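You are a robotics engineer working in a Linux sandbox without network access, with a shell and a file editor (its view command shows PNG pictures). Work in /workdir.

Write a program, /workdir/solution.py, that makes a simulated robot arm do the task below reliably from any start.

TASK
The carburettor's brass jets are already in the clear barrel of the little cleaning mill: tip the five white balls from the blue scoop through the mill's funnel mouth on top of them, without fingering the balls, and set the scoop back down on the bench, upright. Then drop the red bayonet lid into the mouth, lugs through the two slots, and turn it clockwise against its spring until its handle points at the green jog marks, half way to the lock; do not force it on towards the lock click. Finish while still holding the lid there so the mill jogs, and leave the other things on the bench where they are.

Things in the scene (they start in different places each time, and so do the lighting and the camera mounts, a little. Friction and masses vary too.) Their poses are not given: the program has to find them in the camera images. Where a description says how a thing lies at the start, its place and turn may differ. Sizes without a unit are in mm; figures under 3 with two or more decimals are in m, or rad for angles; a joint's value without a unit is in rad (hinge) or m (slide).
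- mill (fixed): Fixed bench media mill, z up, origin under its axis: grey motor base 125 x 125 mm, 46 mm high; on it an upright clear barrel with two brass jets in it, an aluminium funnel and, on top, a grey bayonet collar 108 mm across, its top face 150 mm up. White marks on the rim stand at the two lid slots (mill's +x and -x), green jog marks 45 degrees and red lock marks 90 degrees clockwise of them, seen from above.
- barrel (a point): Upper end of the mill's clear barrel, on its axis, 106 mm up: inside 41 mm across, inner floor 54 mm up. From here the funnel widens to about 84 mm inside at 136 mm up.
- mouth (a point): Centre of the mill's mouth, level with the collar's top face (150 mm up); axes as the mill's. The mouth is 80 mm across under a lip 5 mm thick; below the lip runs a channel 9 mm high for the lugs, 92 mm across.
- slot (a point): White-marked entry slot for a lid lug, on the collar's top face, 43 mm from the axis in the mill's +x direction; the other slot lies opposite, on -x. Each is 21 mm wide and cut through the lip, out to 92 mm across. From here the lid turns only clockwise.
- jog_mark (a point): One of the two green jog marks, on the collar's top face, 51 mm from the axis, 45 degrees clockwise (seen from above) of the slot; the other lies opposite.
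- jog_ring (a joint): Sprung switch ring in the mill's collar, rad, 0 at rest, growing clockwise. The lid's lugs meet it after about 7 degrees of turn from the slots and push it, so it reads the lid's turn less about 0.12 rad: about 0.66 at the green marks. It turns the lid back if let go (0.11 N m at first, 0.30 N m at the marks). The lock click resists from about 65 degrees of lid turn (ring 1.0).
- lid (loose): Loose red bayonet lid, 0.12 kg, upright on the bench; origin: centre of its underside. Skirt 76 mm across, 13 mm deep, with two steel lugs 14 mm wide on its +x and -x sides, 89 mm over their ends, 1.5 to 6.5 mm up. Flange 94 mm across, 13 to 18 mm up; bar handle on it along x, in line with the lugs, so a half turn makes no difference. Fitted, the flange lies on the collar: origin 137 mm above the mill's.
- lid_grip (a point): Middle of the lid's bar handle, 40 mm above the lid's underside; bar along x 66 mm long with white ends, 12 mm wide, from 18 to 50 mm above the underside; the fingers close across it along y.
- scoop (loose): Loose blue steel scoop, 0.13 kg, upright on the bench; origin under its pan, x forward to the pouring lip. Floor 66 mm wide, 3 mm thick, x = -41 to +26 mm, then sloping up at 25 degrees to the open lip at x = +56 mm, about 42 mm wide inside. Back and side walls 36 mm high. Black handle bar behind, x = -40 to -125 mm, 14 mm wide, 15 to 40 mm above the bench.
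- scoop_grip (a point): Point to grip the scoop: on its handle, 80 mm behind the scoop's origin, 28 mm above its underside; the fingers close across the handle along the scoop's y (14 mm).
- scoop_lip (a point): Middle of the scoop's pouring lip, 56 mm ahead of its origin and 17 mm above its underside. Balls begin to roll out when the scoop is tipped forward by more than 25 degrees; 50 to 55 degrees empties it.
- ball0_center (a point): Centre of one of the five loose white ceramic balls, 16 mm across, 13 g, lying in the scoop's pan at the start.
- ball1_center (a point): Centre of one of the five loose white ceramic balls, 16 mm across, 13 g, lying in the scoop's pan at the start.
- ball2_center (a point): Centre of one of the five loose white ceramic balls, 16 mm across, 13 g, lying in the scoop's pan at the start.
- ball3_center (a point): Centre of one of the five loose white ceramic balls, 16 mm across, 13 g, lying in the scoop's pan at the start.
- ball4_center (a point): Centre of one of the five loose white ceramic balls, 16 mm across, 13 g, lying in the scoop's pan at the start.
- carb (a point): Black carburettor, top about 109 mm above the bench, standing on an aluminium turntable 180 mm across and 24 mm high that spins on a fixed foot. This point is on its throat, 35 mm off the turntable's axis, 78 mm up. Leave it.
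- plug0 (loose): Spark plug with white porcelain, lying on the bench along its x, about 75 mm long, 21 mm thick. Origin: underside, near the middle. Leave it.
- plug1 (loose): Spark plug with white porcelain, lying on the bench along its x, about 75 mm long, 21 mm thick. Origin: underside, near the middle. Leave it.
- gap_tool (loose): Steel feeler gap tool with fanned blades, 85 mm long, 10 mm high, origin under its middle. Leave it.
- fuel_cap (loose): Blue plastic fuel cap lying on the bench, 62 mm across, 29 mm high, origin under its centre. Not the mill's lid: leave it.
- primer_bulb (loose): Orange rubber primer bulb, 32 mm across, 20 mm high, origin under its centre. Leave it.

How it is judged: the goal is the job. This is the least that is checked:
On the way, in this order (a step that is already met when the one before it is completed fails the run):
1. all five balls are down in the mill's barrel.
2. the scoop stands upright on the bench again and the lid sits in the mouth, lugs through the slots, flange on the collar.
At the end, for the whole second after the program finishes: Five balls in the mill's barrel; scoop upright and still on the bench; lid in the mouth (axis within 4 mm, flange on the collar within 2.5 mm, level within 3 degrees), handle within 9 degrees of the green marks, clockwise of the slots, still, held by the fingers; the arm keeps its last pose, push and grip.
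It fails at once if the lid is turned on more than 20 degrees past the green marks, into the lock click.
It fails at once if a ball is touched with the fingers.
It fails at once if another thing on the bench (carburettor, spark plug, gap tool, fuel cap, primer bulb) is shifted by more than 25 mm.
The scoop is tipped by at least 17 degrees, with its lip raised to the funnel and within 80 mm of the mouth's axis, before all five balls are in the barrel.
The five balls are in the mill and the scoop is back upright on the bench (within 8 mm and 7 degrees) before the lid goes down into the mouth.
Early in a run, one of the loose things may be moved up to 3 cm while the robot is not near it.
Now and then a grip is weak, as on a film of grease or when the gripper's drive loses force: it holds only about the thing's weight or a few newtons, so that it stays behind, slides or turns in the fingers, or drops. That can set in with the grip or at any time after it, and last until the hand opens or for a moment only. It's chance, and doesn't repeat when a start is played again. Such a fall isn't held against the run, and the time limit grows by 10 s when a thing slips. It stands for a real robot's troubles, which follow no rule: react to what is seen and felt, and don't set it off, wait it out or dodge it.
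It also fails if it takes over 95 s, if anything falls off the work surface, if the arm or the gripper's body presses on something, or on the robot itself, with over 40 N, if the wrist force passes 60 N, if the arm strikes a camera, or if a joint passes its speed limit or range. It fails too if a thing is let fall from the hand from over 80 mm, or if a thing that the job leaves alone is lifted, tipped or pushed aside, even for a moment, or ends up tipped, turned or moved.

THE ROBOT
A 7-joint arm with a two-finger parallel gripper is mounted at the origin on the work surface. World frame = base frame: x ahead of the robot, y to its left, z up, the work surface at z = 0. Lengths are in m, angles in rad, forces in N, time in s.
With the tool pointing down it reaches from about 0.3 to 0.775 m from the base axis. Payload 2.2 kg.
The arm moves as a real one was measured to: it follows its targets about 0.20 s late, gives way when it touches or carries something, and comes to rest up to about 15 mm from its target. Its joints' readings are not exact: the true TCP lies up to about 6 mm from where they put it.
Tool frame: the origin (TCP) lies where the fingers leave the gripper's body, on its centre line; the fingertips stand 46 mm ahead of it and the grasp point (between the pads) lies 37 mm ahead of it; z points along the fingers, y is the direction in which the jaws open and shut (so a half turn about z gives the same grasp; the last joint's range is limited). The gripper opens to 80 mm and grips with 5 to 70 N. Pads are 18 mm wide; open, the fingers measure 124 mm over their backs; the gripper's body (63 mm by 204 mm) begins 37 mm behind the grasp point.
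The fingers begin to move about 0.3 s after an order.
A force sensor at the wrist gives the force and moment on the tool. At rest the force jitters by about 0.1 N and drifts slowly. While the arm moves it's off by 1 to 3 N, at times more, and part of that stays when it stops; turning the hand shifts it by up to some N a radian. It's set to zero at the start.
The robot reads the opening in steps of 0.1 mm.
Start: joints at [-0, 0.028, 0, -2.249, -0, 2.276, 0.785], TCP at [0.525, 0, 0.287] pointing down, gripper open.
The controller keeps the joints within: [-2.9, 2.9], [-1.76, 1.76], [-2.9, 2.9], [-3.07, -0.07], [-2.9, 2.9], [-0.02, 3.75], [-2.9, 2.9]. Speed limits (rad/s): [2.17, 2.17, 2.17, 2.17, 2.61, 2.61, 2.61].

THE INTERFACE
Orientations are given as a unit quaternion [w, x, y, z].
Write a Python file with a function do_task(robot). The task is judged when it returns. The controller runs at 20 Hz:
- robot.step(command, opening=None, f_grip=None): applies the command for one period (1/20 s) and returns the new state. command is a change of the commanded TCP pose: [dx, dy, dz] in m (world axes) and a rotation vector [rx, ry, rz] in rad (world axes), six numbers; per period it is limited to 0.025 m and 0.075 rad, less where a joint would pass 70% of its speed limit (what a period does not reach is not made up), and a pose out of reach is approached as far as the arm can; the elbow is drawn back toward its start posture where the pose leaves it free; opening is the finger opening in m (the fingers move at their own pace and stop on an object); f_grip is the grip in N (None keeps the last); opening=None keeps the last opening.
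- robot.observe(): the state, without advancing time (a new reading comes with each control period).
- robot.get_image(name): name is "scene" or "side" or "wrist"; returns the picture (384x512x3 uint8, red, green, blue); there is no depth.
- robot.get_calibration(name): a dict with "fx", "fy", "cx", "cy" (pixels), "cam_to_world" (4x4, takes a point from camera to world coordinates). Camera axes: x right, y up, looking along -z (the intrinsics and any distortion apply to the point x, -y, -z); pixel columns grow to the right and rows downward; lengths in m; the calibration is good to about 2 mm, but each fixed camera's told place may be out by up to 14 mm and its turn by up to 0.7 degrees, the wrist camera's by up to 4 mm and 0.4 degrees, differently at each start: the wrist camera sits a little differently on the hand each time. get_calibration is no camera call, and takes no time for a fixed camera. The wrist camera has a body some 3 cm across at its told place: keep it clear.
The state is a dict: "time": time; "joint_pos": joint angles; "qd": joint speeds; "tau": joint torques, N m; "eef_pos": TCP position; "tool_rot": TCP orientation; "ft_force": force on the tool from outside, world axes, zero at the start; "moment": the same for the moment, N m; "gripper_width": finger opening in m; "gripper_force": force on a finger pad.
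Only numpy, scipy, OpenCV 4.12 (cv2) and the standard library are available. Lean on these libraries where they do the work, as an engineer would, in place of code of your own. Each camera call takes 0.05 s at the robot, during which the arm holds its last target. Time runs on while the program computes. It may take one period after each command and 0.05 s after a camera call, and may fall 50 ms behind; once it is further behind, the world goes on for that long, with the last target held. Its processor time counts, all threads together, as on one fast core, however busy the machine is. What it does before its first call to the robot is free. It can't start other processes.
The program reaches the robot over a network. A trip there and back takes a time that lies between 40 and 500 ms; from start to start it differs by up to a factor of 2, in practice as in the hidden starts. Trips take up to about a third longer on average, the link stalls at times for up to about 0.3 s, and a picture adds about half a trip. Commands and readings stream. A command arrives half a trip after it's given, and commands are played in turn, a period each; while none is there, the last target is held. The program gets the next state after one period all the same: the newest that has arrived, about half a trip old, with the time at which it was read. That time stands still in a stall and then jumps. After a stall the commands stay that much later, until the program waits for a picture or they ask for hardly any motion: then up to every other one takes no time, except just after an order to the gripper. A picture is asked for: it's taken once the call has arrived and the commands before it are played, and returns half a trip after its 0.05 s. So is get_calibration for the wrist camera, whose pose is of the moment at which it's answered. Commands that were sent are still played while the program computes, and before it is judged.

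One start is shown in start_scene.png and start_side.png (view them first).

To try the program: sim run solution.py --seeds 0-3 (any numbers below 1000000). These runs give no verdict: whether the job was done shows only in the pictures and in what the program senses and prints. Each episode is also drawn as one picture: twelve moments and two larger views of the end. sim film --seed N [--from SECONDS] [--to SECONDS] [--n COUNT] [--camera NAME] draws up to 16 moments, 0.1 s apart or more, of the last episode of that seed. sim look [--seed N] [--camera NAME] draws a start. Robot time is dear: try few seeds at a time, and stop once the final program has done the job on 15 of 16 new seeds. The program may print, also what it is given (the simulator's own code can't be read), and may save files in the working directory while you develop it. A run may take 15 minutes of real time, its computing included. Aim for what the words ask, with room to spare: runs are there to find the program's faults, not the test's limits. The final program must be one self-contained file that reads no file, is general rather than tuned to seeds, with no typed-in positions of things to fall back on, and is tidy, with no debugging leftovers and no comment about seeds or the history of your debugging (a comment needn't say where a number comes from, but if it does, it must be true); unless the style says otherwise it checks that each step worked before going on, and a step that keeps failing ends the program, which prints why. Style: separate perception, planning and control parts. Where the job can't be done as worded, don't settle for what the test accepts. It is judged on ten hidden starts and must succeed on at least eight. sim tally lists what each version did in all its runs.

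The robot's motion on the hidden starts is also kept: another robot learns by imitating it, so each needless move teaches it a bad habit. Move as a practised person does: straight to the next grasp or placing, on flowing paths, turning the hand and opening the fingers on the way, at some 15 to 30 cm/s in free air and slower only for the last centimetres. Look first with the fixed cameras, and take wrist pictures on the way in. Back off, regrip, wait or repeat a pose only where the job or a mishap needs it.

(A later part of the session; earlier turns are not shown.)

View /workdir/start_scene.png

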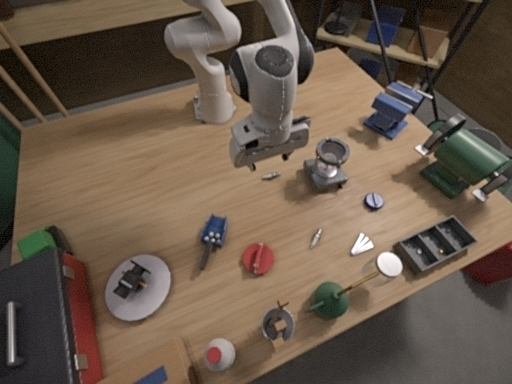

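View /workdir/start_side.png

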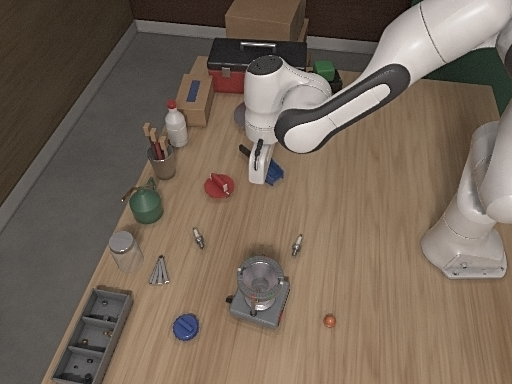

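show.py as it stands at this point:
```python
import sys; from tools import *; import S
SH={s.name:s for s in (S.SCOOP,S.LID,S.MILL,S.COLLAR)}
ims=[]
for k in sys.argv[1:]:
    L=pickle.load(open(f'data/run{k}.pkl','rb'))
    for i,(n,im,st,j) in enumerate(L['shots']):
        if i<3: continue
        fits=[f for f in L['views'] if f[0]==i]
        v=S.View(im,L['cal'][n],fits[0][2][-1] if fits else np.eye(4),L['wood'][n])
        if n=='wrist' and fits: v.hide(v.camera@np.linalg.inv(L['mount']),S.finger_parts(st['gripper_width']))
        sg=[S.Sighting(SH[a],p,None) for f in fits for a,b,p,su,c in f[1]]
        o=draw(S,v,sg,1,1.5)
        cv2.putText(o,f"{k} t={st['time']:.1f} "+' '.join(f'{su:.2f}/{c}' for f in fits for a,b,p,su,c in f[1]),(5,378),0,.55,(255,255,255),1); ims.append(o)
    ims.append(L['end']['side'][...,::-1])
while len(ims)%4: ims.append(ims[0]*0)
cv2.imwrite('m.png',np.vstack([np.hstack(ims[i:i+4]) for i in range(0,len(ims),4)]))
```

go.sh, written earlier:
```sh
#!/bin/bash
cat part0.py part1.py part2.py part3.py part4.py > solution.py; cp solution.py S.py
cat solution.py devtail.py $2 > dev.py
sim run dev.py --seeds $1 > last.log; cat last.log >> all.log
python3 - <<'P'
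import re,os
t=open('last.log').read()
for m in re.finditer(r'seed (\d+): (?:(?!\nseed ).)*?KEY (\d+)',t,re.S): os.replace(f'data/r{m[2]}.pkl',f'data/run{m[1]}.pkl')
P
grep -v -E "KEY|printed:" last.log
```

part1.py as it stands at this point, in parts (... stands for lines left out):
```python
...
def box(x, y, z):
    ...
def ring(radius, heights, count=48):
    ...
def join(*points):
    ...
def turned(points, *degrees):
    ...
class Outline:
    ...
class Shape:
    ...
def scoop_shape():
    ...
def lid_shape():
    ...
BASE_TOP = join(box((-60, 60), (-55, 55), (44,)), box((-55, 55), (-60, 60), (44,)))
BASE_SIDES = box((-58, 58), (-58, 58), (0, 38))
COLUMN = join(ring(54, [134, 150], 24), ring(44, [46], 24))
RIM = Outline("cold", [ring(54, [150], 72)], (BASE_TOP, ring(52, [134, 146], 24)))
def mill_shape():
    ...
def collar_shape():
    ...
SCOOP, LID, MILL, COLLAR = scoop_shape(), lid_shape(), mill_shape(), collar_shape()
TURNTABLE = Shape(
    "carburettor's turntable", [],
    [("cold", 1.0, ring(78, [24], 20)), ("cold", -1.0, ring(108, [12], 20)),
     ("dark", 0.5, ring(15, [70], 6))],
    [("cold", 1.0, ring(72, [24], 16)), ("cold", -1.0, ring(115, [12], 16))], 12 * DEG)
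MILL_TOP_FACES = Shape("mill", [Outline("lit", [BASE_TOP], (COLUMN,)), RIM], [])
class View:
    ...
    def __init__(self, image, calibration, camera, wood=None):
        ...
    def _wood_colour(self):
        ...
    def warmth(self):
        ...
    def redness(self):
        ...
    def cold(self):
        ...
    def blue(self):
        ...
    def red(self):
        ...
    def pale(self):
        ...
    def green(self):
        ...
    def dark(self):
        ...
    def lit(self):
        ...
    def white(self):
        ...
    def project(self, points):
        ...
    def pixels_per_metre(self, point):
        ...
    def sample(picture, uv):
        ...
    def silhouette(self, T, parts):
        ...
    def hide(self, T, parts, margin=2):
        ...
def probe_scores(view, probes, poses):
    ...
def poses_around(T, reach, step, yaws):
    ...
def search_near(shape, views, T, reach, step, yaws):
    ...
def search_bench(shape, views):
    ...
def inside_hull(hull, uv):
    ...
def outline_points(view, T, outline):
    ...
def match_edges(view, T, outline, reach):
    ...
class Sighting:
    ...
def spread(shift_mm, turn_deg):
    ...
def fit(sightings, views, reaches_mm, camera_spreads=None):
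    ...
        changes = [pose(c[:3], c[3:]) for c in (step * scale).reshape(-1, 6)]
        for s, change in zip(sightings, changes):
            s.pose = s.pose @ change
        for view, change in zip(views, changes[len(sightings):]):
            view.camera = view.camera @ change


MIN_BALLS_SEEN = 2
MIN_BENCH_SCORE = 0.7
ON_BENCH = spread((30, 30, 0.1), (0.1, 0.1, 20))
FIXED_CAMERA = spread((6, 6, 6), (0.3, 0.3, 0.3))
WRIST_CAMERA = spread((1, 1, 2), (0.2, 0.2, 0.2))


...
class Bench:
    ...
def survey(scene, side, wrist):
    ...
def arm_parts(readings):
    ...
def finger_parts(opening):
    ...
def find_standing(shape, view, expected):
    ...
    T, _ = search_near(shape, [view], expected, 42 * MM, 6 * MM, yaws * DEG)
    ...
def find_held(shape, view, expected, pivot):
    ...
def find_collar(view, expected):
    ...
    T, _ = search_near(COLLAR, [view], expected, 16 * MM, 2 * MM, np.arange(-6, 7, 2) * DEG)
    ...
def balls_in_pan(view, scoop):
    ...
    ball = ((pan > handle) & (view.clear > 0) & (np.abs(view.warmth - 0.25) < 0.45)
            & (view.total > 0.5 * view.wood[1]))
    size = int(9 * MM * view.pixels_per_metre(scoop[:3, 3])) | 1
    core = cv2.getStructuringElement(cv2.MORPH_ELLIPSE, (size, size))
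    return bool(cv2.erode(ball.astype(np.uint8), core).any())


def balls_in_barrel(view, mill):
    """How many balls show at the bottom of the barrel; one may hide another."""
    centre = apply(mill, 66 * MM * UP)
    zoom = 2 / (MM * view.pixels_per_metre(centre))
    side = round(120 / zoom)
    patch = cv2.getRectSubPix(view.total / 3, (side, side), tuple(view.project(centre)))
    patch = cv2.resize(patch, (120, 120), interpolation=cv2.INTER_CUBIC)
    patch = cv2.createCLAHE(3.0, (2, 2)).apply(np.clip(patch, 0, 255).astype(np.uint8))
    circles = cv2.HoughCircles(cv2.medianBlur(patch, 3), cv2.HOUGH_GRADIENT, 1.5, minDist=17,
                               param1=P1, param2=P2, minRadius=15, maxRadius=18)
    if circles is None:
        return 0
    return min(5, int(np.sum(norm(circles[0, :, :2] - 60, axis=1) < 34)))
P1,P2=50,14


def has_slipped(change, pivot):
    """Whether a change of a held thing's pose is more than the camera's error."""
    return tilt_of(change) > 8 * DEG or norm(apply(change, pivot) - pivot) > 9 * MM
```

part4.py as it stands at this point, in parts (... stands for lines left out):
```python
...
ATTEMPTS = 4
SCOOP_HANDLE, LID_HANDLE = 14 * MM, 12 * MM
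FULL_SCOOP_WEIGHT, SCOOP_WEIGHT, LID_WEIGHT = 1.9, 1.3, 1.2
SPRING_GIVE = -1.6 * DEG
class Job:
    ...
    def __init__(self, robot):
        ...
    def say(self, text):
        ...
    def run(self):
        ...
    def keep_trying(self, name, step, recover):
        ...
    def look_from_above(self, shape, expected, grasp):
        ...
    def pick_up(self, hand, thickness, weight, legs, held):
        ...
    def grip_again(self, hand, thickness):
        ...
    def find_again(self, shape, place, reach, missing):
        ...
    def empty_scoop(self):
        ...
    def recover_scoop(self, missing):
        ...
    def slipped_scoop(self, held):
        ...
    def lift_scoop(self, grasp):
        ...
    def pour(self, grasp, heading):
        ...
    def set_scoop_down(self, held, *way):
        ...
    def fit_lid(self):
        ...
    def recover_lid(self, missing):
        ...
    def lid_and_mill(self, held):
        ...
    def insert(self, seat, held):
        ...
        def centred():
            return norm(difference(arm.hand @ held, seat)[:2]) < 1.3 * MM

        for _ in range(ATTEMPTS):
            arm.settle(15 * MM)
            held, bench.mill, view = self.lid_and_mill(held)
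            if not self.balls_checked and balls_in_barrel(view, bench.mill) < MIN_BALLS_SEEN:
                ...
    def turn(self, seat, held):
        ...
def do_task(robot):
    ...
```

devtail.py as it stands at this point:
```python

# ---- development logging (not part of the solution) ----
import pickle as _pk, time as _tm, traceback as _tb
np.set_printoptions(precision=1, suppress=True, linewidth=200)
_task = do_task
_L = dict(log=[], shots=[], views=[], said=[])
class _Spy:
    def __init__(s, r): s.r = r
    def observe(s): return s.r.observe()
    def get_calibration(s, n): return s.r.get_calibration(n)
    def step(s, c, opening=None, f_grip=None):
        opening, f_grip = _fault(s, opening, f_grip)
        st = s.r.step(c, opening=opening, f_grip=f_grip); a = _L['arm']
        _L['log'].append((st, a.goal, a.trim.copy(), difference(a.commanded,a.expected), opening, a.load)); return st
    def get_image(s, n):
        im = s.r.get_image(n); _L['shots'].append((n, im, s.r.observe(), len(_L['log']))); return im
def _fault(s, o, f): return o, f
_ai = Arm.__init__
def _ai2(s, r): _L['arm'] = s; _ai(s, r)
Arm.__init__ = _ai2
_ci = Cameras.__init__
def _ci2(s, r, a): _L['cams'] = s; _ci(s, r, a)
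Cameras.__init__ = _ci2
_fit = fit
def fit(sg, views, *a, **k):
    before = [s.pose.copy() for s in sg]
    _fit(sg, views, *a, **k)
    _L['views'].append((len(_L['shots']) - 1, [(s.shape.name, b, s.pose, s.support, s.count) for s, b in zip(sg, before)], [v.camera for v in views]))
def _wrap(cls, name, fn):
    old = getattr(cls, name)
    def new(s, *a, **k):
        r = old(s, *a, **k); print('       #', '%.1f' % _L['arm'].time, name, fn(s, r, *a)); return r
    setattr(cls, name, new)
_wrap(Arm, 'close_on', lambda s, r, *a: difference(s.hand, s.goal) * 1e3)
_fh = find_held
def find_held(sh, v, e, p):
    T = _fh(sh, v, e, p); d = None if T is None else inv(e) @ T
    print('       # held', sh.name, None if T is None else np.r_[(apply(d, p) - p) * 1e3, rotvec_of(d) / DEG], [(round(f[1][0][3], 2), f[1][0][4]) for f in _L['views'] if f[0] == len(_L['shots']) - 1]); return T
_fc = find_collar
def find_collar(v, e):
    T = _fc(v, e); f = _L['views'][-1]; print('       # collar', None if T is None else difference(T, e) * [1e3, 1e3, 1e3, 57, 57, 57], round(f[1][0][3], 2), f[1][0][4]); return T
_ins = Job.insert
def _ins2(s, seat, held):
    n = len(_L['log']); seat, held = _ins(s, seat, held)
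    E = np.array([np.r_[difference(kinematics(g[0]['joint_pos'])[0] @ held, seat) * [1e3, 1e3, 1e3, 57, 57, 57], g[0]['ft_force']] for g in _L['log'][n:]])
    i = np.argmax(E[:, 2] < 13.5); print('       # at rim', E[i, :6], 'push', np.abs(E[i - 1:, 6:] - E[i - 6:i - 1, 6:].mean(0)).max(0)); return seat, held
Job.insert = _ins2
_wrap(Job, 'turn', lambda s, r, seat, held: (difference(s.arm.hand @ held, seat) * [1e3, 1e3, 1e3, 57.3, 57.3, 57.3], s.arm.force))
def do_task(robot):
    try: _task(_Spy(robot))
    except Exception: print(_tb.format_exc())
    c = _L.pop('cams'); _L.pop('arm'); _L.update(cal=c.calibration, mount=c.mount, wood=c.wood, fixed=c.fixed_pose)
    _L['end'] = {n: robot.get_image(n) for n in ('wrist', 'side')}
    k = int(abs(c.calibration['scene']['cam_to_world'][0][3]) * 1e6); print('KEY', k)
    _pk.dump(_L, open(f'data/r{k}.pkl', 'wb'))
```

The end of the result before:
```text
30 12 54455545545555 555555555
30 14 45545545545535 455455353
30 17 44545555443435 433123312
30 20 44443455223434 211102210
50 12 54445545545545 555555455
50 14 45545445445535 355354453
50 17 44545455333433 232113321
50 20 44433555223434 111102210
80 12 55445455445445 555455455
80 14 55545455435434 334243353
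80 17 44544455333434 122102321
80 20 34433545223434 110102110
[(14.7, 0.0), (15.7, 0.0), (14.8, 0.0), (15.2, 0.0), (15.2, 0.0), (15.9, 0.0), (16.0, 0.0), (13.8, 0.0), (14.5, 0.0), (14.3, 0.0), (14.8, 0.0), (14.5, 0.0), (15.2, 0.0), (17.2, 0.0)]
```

```bash
cd /workdir; python3 - <<'E'
s=open('part1.py').read()
a=s.index("def balls_in_barrel"); b=s.index("def has_slipped")
s=s[:a]+'''def balls_in_barrel(view, mill):
    """How many ball outlines show down in the barrel; one ball may hide another."""
    light = np.log(view.total)
    slope = cv2.merge([cv2.Scharr(light, -1, 1, 0), cv2.Scharr(light, -1, 0, 1)])
    opening = view.silhouette(mill, [ring(19.5, [106])]) * view.clear
    across = np.arange(-14, 14.5, 1.0)
    centres = box(across, across, (64, 78))
    centres = apply(mill, centres[norm(centres[:, :2], axis=1) < 14.5 * MM])
    radii = 8.1 * MM * view.focal[0] / norm(centres - view.camera[:3, 3], axis=1)
    rays = ring(1 / MM, [0], 32)[:, :2]
    uv = view.project(centres)
    rims = uv[:, None] + radii[:, None, None] * rays
    gradient, seen = view.sample(slope, rims), view.sample(opening, rims)
    radial = np.sum(gradient * rays, axis=2) ** 2
    roundness = (radial - 3 * (np.sum(gradient**2, axis=2) - radial)) / (
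        np.sum(gradient**2, axis=2) + P1)
    scores = (np.maximum(roundness, -0.3) * seen).sum(axis=1) / np.maximum(seen.sum(axis=1), 24)
    count = 0; out=[]
    while count < 6:
        out.append(round(float(scores.max()),2)); i=scores.argmax()
        scores[norm(uv - uv[i], axis=1) < 1.1 * radii[i]] = -1
        count += 1
    return out


'''+s[b:]
open('part1.py','w').write(s)
s=open('t13.py').read()
a=s.index("for p1 in"); s=s[:a]+'''for p1 in (.02,.1,.4):
    S.P1=p1; print(p1); print(np.array([balls_in_barrel(*x) for x in pos]).T); print(np.array([balls_in_barrel(*x) for x in neg]).T[:2])
'''
open('t13.py','w').write("import numpy as np;np.set_printoptions(linewidth=220)\n"+s)
E
cat part[0-4].py > S.py; python3 t13.py
```

```text
0.02
[[0.55 0.71 0.74 0.69 0.67 0.56 0.59 0.72 0.56 0.6  0.74 0.62 0.63 0.73]
 [0.51 0.67 0.54 0.59 0.47 0.51 0.53 0.55 0.46 0.5  0.67 0.54 0.39 0.63]
 [0.42 0.56 0.48 0.54 0.37 0.51 0.51 0.54 0.44 0.44 0.56 0.41 0.38 0.56]
 [0.32 0.4  0.42 0.51 0.36 0.47 0.45 0.47 0.35 0.36 0.3  0.41 0.31 0.47]
 [0.29 0.24 0.26 0.41 0.28 0.36 0.39 0.37 0.27 0.32 0.22 0.4  0.26 0.47]
 [0.27 0.15 0.18 0.27 0.27 0.24 0.24 0.31 0.27 0.27 0.21 0.28 0.25 0.16]]
[[0.44 0.37 0.39 0.34 0.35 0.41 0.55 0.34 0.43]
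 [0.35 0.32 0.35 0.31 0.33 0.36 0.32 0.27 0.39]]
0.1
[[0.54 0.71 0.74 0.69 0.66 0.55 0.59 0.71 0.55 0.59 0.74 0.61 0.62 0.73]
 [0.5  0.67 0.53 0.58 0.45 0.5  0.51 0.55 0.46 0.49 0.66 0.54 0.38 0.62]
 [0.39 0.55 0.47 0.53 0.35 0.49 0.51 0.54 0.42 0.44 0.55 0.4  0.38 0.56]
 [0.31 0.39 0.41 0.5  0.33 0.46 0.44 0.47 0.35 0.35 0.3  0.39 0.3  0.46]
 [0.27 0.24 0.25 0.4  0.26 0.34 0.39 0.34 0.26 0.31 0.2  0.39 0.25 0.45]
 [0.25 0.14 0.16 0.26 0.24 0.22 0.23 0.3  0.26 0.26 0.2  0.24 0.24 0.13]]
[[0.4  0.32 0.33 0.28 0.32 0.38 0.51 0.31 0.38]
 [0.33 0.29 0.32 0.28 0.3  0.33 0.29 0.23 0.37]]
0.4
[[0.53 0.69 0.73 0.68 0.63 0.52 0.58 0.7  0.54 0.55 0.73 0.61 0.59 0.71]
 [0.47 0.66 0.5  0.54 0.4  0.46 0.5  0.55 0.44 0.47 0.65 0.52 0.37 0.6 ]
 [0.34 0.52 0.44 0.52 0.31 0.46 0.48 0.52 0.38 0.44 0.51 0.38 0.37 0.54]
 [0.27 0.37 0.4  0.49 0.29 0.42 0.42 0.45 0.33 0.32 0.28 0.35 0.26 0.43]
 [0.25 0.21 0.23 0.38 0.22 0.29 0.38 0.3  0.25 0.26 0.19 0.34 0.24 0.43]
 [0.2  0.12 0.12 0.23 0.18 0.19 0.2  0.27 0.23 0.23 0.17 0.19 0.2  0.1 ]]
[[0.36 0.25 0.28 0.25 0.26 0.32 0.41 0.26 0.33]
 [0.29 0.25 0.28 0.24 0.23 0.28 0.24 0.21 0.32]]
```

```bash
cd /workdir; python3 - <<'E'
s=open('part1.py').read()
a=s.index("def balls_in_barrel"); b=s.index("def has_slipped")
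s=s[:a]+'''def ball_evidence(view, mill):
    """Summed roundness of the three most ball-like outlines down in the barrel. The balls hide
    one another, so this tells a filled barrel from an empty one but is no count."""
    light = np.log(view.total)
    slope = cv2.merge([cv2.Scharr(light, -1, 1, 0), cv2.Scharr(light, -1, 0, 1)])
    opening = view.silhouette(mill, [ring(18.5, [106])]) * view.clear
    across = np.arange(-14, 15)
    centres = box(across, across, (64, 78))
    centres = apply(mill, centres[norm(centres[:, :2], axis=1) < 14.5 * MM])
    radii = 8.1 * MM * view.focal[0] / norm(centres - view.camera[:3, 3], axis=1)
    rays = ring(1, [0], 32)[:, :2] / MM
    uv = view.project(centres)
    rims = uv[:, None] + radii[:, None, None] * rays
    gradient, seen = view.sample(slope, rims), view.sample(opening, rims)
    radial, whole = np.sum(gradient * rays, axis=2) ** 2, np.sum(gradient**2, axis=2)
    roundness = np.maximum((4 * radial - 3 * whole) / (whole + 0.4), -0.3)
    scores = np.sum(roundness * seen, axis=1) / np.maximum(seen.sum(axis=1), 24)
    evidence = 0.0
    for _ in range(3):
        best = scores.argmax()
        evidence += scores[best]
        scores[norm(uv - uv[best], axis=1) < 1.1 * radii[best]] = -1
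    return evidence


'''+s[b:]
s=s.replace("MIN_BALLS_SEEN = 2","MIN_BALL_EVIDENCE = 0.85")
open('part1.py','w').write(s)
s=open('part4.py').read().replace("balls_in_barrel(view, bench.mill) < MIN_BALLS_SEEN","ball_evidence(view, bench.mill) < MIN_BALL_EVIDENCE");open('part4.py','w').write(s)
s=open('t13.py').read(); a=s.index("for p1 in"); open('t13.py','w').write(s[:a]+"print(np.sort([ball_evidence(*x) for x in pos]).round(2),np.sort([ball_evidence(*x) for x in neg]).round(2))")
s=open('devtail.py').read()
s=s.replace("_ins = Job.insert","_be = ball_evidence\ndef ball_evidence(v, m):\n    e = _be(v, m); print('       # balls %.2f' % e); return e\n_ins = Job.insert")
s=s.replace("st = s.r.step(c, opening=opening, f_grip=f_grip); a","st = _mask(s.r.step(c, opening=opening, f_grip=f_grip)); a").replace("def _fault(s, o, f): return o, f","def _fault(s, o, f): return o, f\ndef _mask(st): return st").replace("return s.r.observe()\n","return _mask(s.r.observe())\n")
open('devtail.py','w').write(s)
E
cat part[0-4].py > S.py; python3 t13.py
cat > f1.py <<'E'
# greasy scoop grip from the start (pad force looks normal); lid dropped in mid carry; weak drive during the turn
_F=dict(a=0,b=0,c=0)
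def _mask(st):
    if _F['a']==1: st=dict(st); st['gripper_force']=65.0
    return st
def _fault(s,o,f):
    a=_L['arm']
    if _F['a']==0 and a.load>1.8: _F['a']=1; print('FAULT scoop 5N'); return 0.0,5.0
    if _F['a']==1 and o: _F['a']=2
    if _F['b']==0 and a.load==1.2 and a.hand[2,3]>.17: _F['b']=1; print('FAULT lid drop'); return 0.02,65
    if 1<=_F['b']<6:
        _F['b']+=1
        if _F['b']==6: return 0.0,65
    if _F['b']==6 and _F['c']==0 and not a.load and a.width<.013 and abs(a.state['qd'][6])>.5 and abs(a.hand[2,3]-.211)<.01: _F['c']=1; print('FAULT turn 5N'); return 0.0,5.0
    return o,f
E
cat > f2.py <<'E'
# scoop grip weak from mid carry until opened; lid aimed 4 mm off once
_F=dict(a=0,b=0)
def _fault(s,o,f):
    a=_L['arm']
    if _F['a']==0 and a.load>1.8 and a.hand[2,3]>.18: _F['a']=1; print('FAULT scoop 5N'); return 0.0,5.0
    return o,f
_fc2=find_collar
def find_collar(v,e):
    T=_fc2(v,e)
    if not _F['b']: _F['b']=1; print('FAULT aim'); T=pose((.003,.003,0))@T
    return T
E
./go.sh 15,16 f1.py | grep -v drawn; ./go.sh 17,19 f2.py
```

```text
[1.28 1.3  1.31 1.36 1.36 1.42 1.52 1.53 1.66 1.68 1.8  1.82 1.83 1.89] [0.68 0.69 0.73 0.74 0.75 0.8  0.81 0.84 0.89]
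seed 15: ran (41.64 s, 0.95 s of it while the program computed)
  peaks (forces smoothed over 0.04 s; joint_speed as a share of its limit): {'wrist_N': 3.21, 'joint_speed': 0.5}
           # 5.8 close_on [ 0.2 -0.1  0.1  1.2 -0.8 -2.4]
    FAULT scoop 5N
           # held scoop [ -3.4  -5.6 -41.3   0.3   5.2   0.6] [(0.23, 39), (0.4, 75)]
      8.5 s: emptying the scoop: the scoop is not held firmly
           # 12.4 close_on [ 0.5  0.7  0.2 -2.4  1.2  0.5]
           # held scoop [ 0.3  2.6  3.   0.1  2.1 -0.6] [(0.61, 90)]
           # held scoop [ 0.6  3.1  3.8  0.1  2.3 -1.1] [(0.68, 100)]
     22.5 s: the scoop is empty and back on the bench
           # 28.0 close_on [-0.5 -1.3  0.4 14.5 -4.4  5.8]
    FAULT lid drop
     30.1 s: fitting the lid: it slipped out of the fingers
     32.9 s: fitting the lid: the lid is not standing where it should be
     37.5 s: fitting the lid: the lid is not standing where it should be
    Stopped: gave up fitting the lid: the lid is not standing where it should be.
seed 16: ran (47.91 s, 0.55 s of it while the program computed)
  peaks (forces smoothed over 0.04 s; joint_speed as a share of its limit): {'wrist_N': 8.11, 'joint_speed': 0.45}
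           # 4.2 close_on [-0.1 -0.8 -0.2  1.3  1.2 -1.3]
    FAULT scoop 5N
      4.9 s: emptying the scoop: it slipped out of the fingers
           # 9.2 close_on [-0.4 -0.9 -0.4  0.5  2.   0.3]
           # held scoop [ 1.5 -0.4  4.8 -0.1  3.9 -0.1] [(0.56, 85), (0.22, 32)]
           # held scoop [ 0.8  0.5  3.5 -0.1  4.3 -0. ] [(0.8, 122)]
     22.2 s: the scoop is empty and back on the bench
           # 26.4 close_on [-0.2 -0.6  0.8  0.6  1.1 11.5]
    FAULT lid drop
     28.6 s: fitting the lid: it slipped out of the fingers
           # 33.5 close_on [ 0.1  0.7  0.3 -2.2  0.2  3.8]
           # held lid [-2.1  0.7  1.6 -0.4 -0.8  0. ] [(0.9, 137)]
           # collar [-2.8  2.7  2.9  0.   0.   0.2] 0.87 209
           # balls 1.51
           # at rim [ 0.9  1.   6.7 -0.1 -0.   0.1] push [0.5 0.8 0.9]
    FAULT turn 5N
           # held lid [-2.7 -1.2  0.4 -0.   0.4 -0. ] [(0.42, 60), (0.07, 11)]
           # collar [ 1.2  1.   0.   0.   0.  -0.1] 0.83 117
     42.1 s: the grip is weak; gripping again
           # 43.7 close_on [-0.3  0.5  0.3  0.8 -1.5 -1.7]
           # held lid [ 0.3 -0.1 -0.6 -0.   0.   0.5] [(0.75, 113)]
           # collar [ 1.2  0.8 -0.2  0.   0.  -0.6] 0.71 120
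           # 46.2 turn (array([  0.6,   1.8,   0.6,  -1.2,  -0.3, -45.4]), array([-2.3,  3.1,  2. ]))
     46.2 s: the lid is held at the green marks
2 run
seed 17: ran (35.65 s, 0.44 s of it while the program computed)
  peaks (forces smoothed over 0.04 s; joint_speed as a share of its limit): {'wrist_N': 11.27, 'joint_speed': 0.37}
           # 5.8 close_on [ 1.  -0.8 -0.5  2.8  1.  -1.3]
           # held scoop [-0.3  0.4  3.  -0.1  0.2 -0.3] [(0.75, 116)]
    FAULT scoop 5N
           # held scoop None [(0.02, 3), (0.04, 8)]
     18.6 s: the scoop is empty and back on the bench
           # 22.2 close_on [-0.5  0.1  0.8  0.9  1.3 -0.5]
           # held lid [-3.8 -0.5  0.4  0.3  0.2 -0.1] [(0.8, 127)]
           # collar [-0.8  5.2  3.   0.   0.  -0.4] 0.73 165
    FAULT aim
           # balls 0.87
     28.7 s: the lid caught on the rim
           # held lid [-0.1  0.1 -0.1 -0.1  0.3 -0. ] [(0.86, 137)]
           # collar [-1.8 -2.6 -0.2  0.   0.  -1.6] 0.47 41
           # at rim [ 3.2  2.9 13.1  0.1 -0.5  1.6] push [ 4.5  0.9 12.5]
           # held lid [ 1.3 -0.1 -0.1 -0.   1.8  0.2] [(0.75, 117)]
           # collar [-2.  -2.3  0.4  0.   0.   1.9] 0.74 120
           # 33.8 turn (array([ -1.6,  -3. ,  -0.4,  -1.1,  -0.7, -45.1]), array([-2. , -1.4,  6.3]))
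     33.8 s: the lid is held at the green marks
seed 19: ran (35.94 s, 0.6 s of it while the program computed)
  peaks (forces smoothed over 0.04 s; joint_speed as a share of its limit): {'wrist_N': 5.69, 'joint_speed': 0.49}
           # 6.4 close_on [ 0.5 -0.2 -0.   0.9  0.1 -1. ]
           # held scoop [-0.3  1.6  4.  -0.   2.3 -0.7] [(0.7, 104)]
    FAULT scoop 5N
           # held scoop [-0.9  1.6 -1.2 -0.  38.5 -0.2] [(0.07, 10), (0.55, 61)]
      9.6 s: the scoop has shifted in the fingers; pouring with it as it now lies
     11.5 s: emptying the scoop: it slipped out of the fingers
           # 16.7 close_on [-0.9  1.2 -0.9  8.3 -0.2 -5.8]
           # held scoop [2.5 1.6 7.3 0.  2.6 0.1] [(0.76, 113)]
           # held scoop [ 2.5  1.7  5.7  0.1  0.4 -0. ] [(0.78, 115)]
     27.1 s: the scoop is empty and back on the bench
           # 30.7 close_on [-0.4 -0.9  1.1 -1.7  0.8  0.9]
           # held lid [ 3.7  1.8 -0.6 -0.1 -1.5 -0.1] [(0.86, 135)]
           # collar [-2.  -0.3  1.1 -0.  -0.   1.1] 0.79 147
    FAULT aim
           # balls 0.75
    Stopped: the balls are not in the barrel.
seed 17 drawn, picture: /workdir/pics/film_48_17.png
seed 19 drawn, picture: /workdir/pics/film_48_19.png
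2 run
```

```bash
cd /workdir; python3 show.py 15 17; cp m.png m2.png; python3 show.py 19; cp m.png a.png; python3 plot.py 17 4 20;  python3 -c "
import cv2,numpy as np
b=cv2.imread('m.png');s=np.r_[0:170,850:1360];a=cv2.imread('a.png');a=cv2.resize(a,(1800,a.shape[0]*1800//2048));cv2.imwrite('m.png',np.vstack([b[s],a]))"
```

View /workdir/m2.png

View /workdir/m.png

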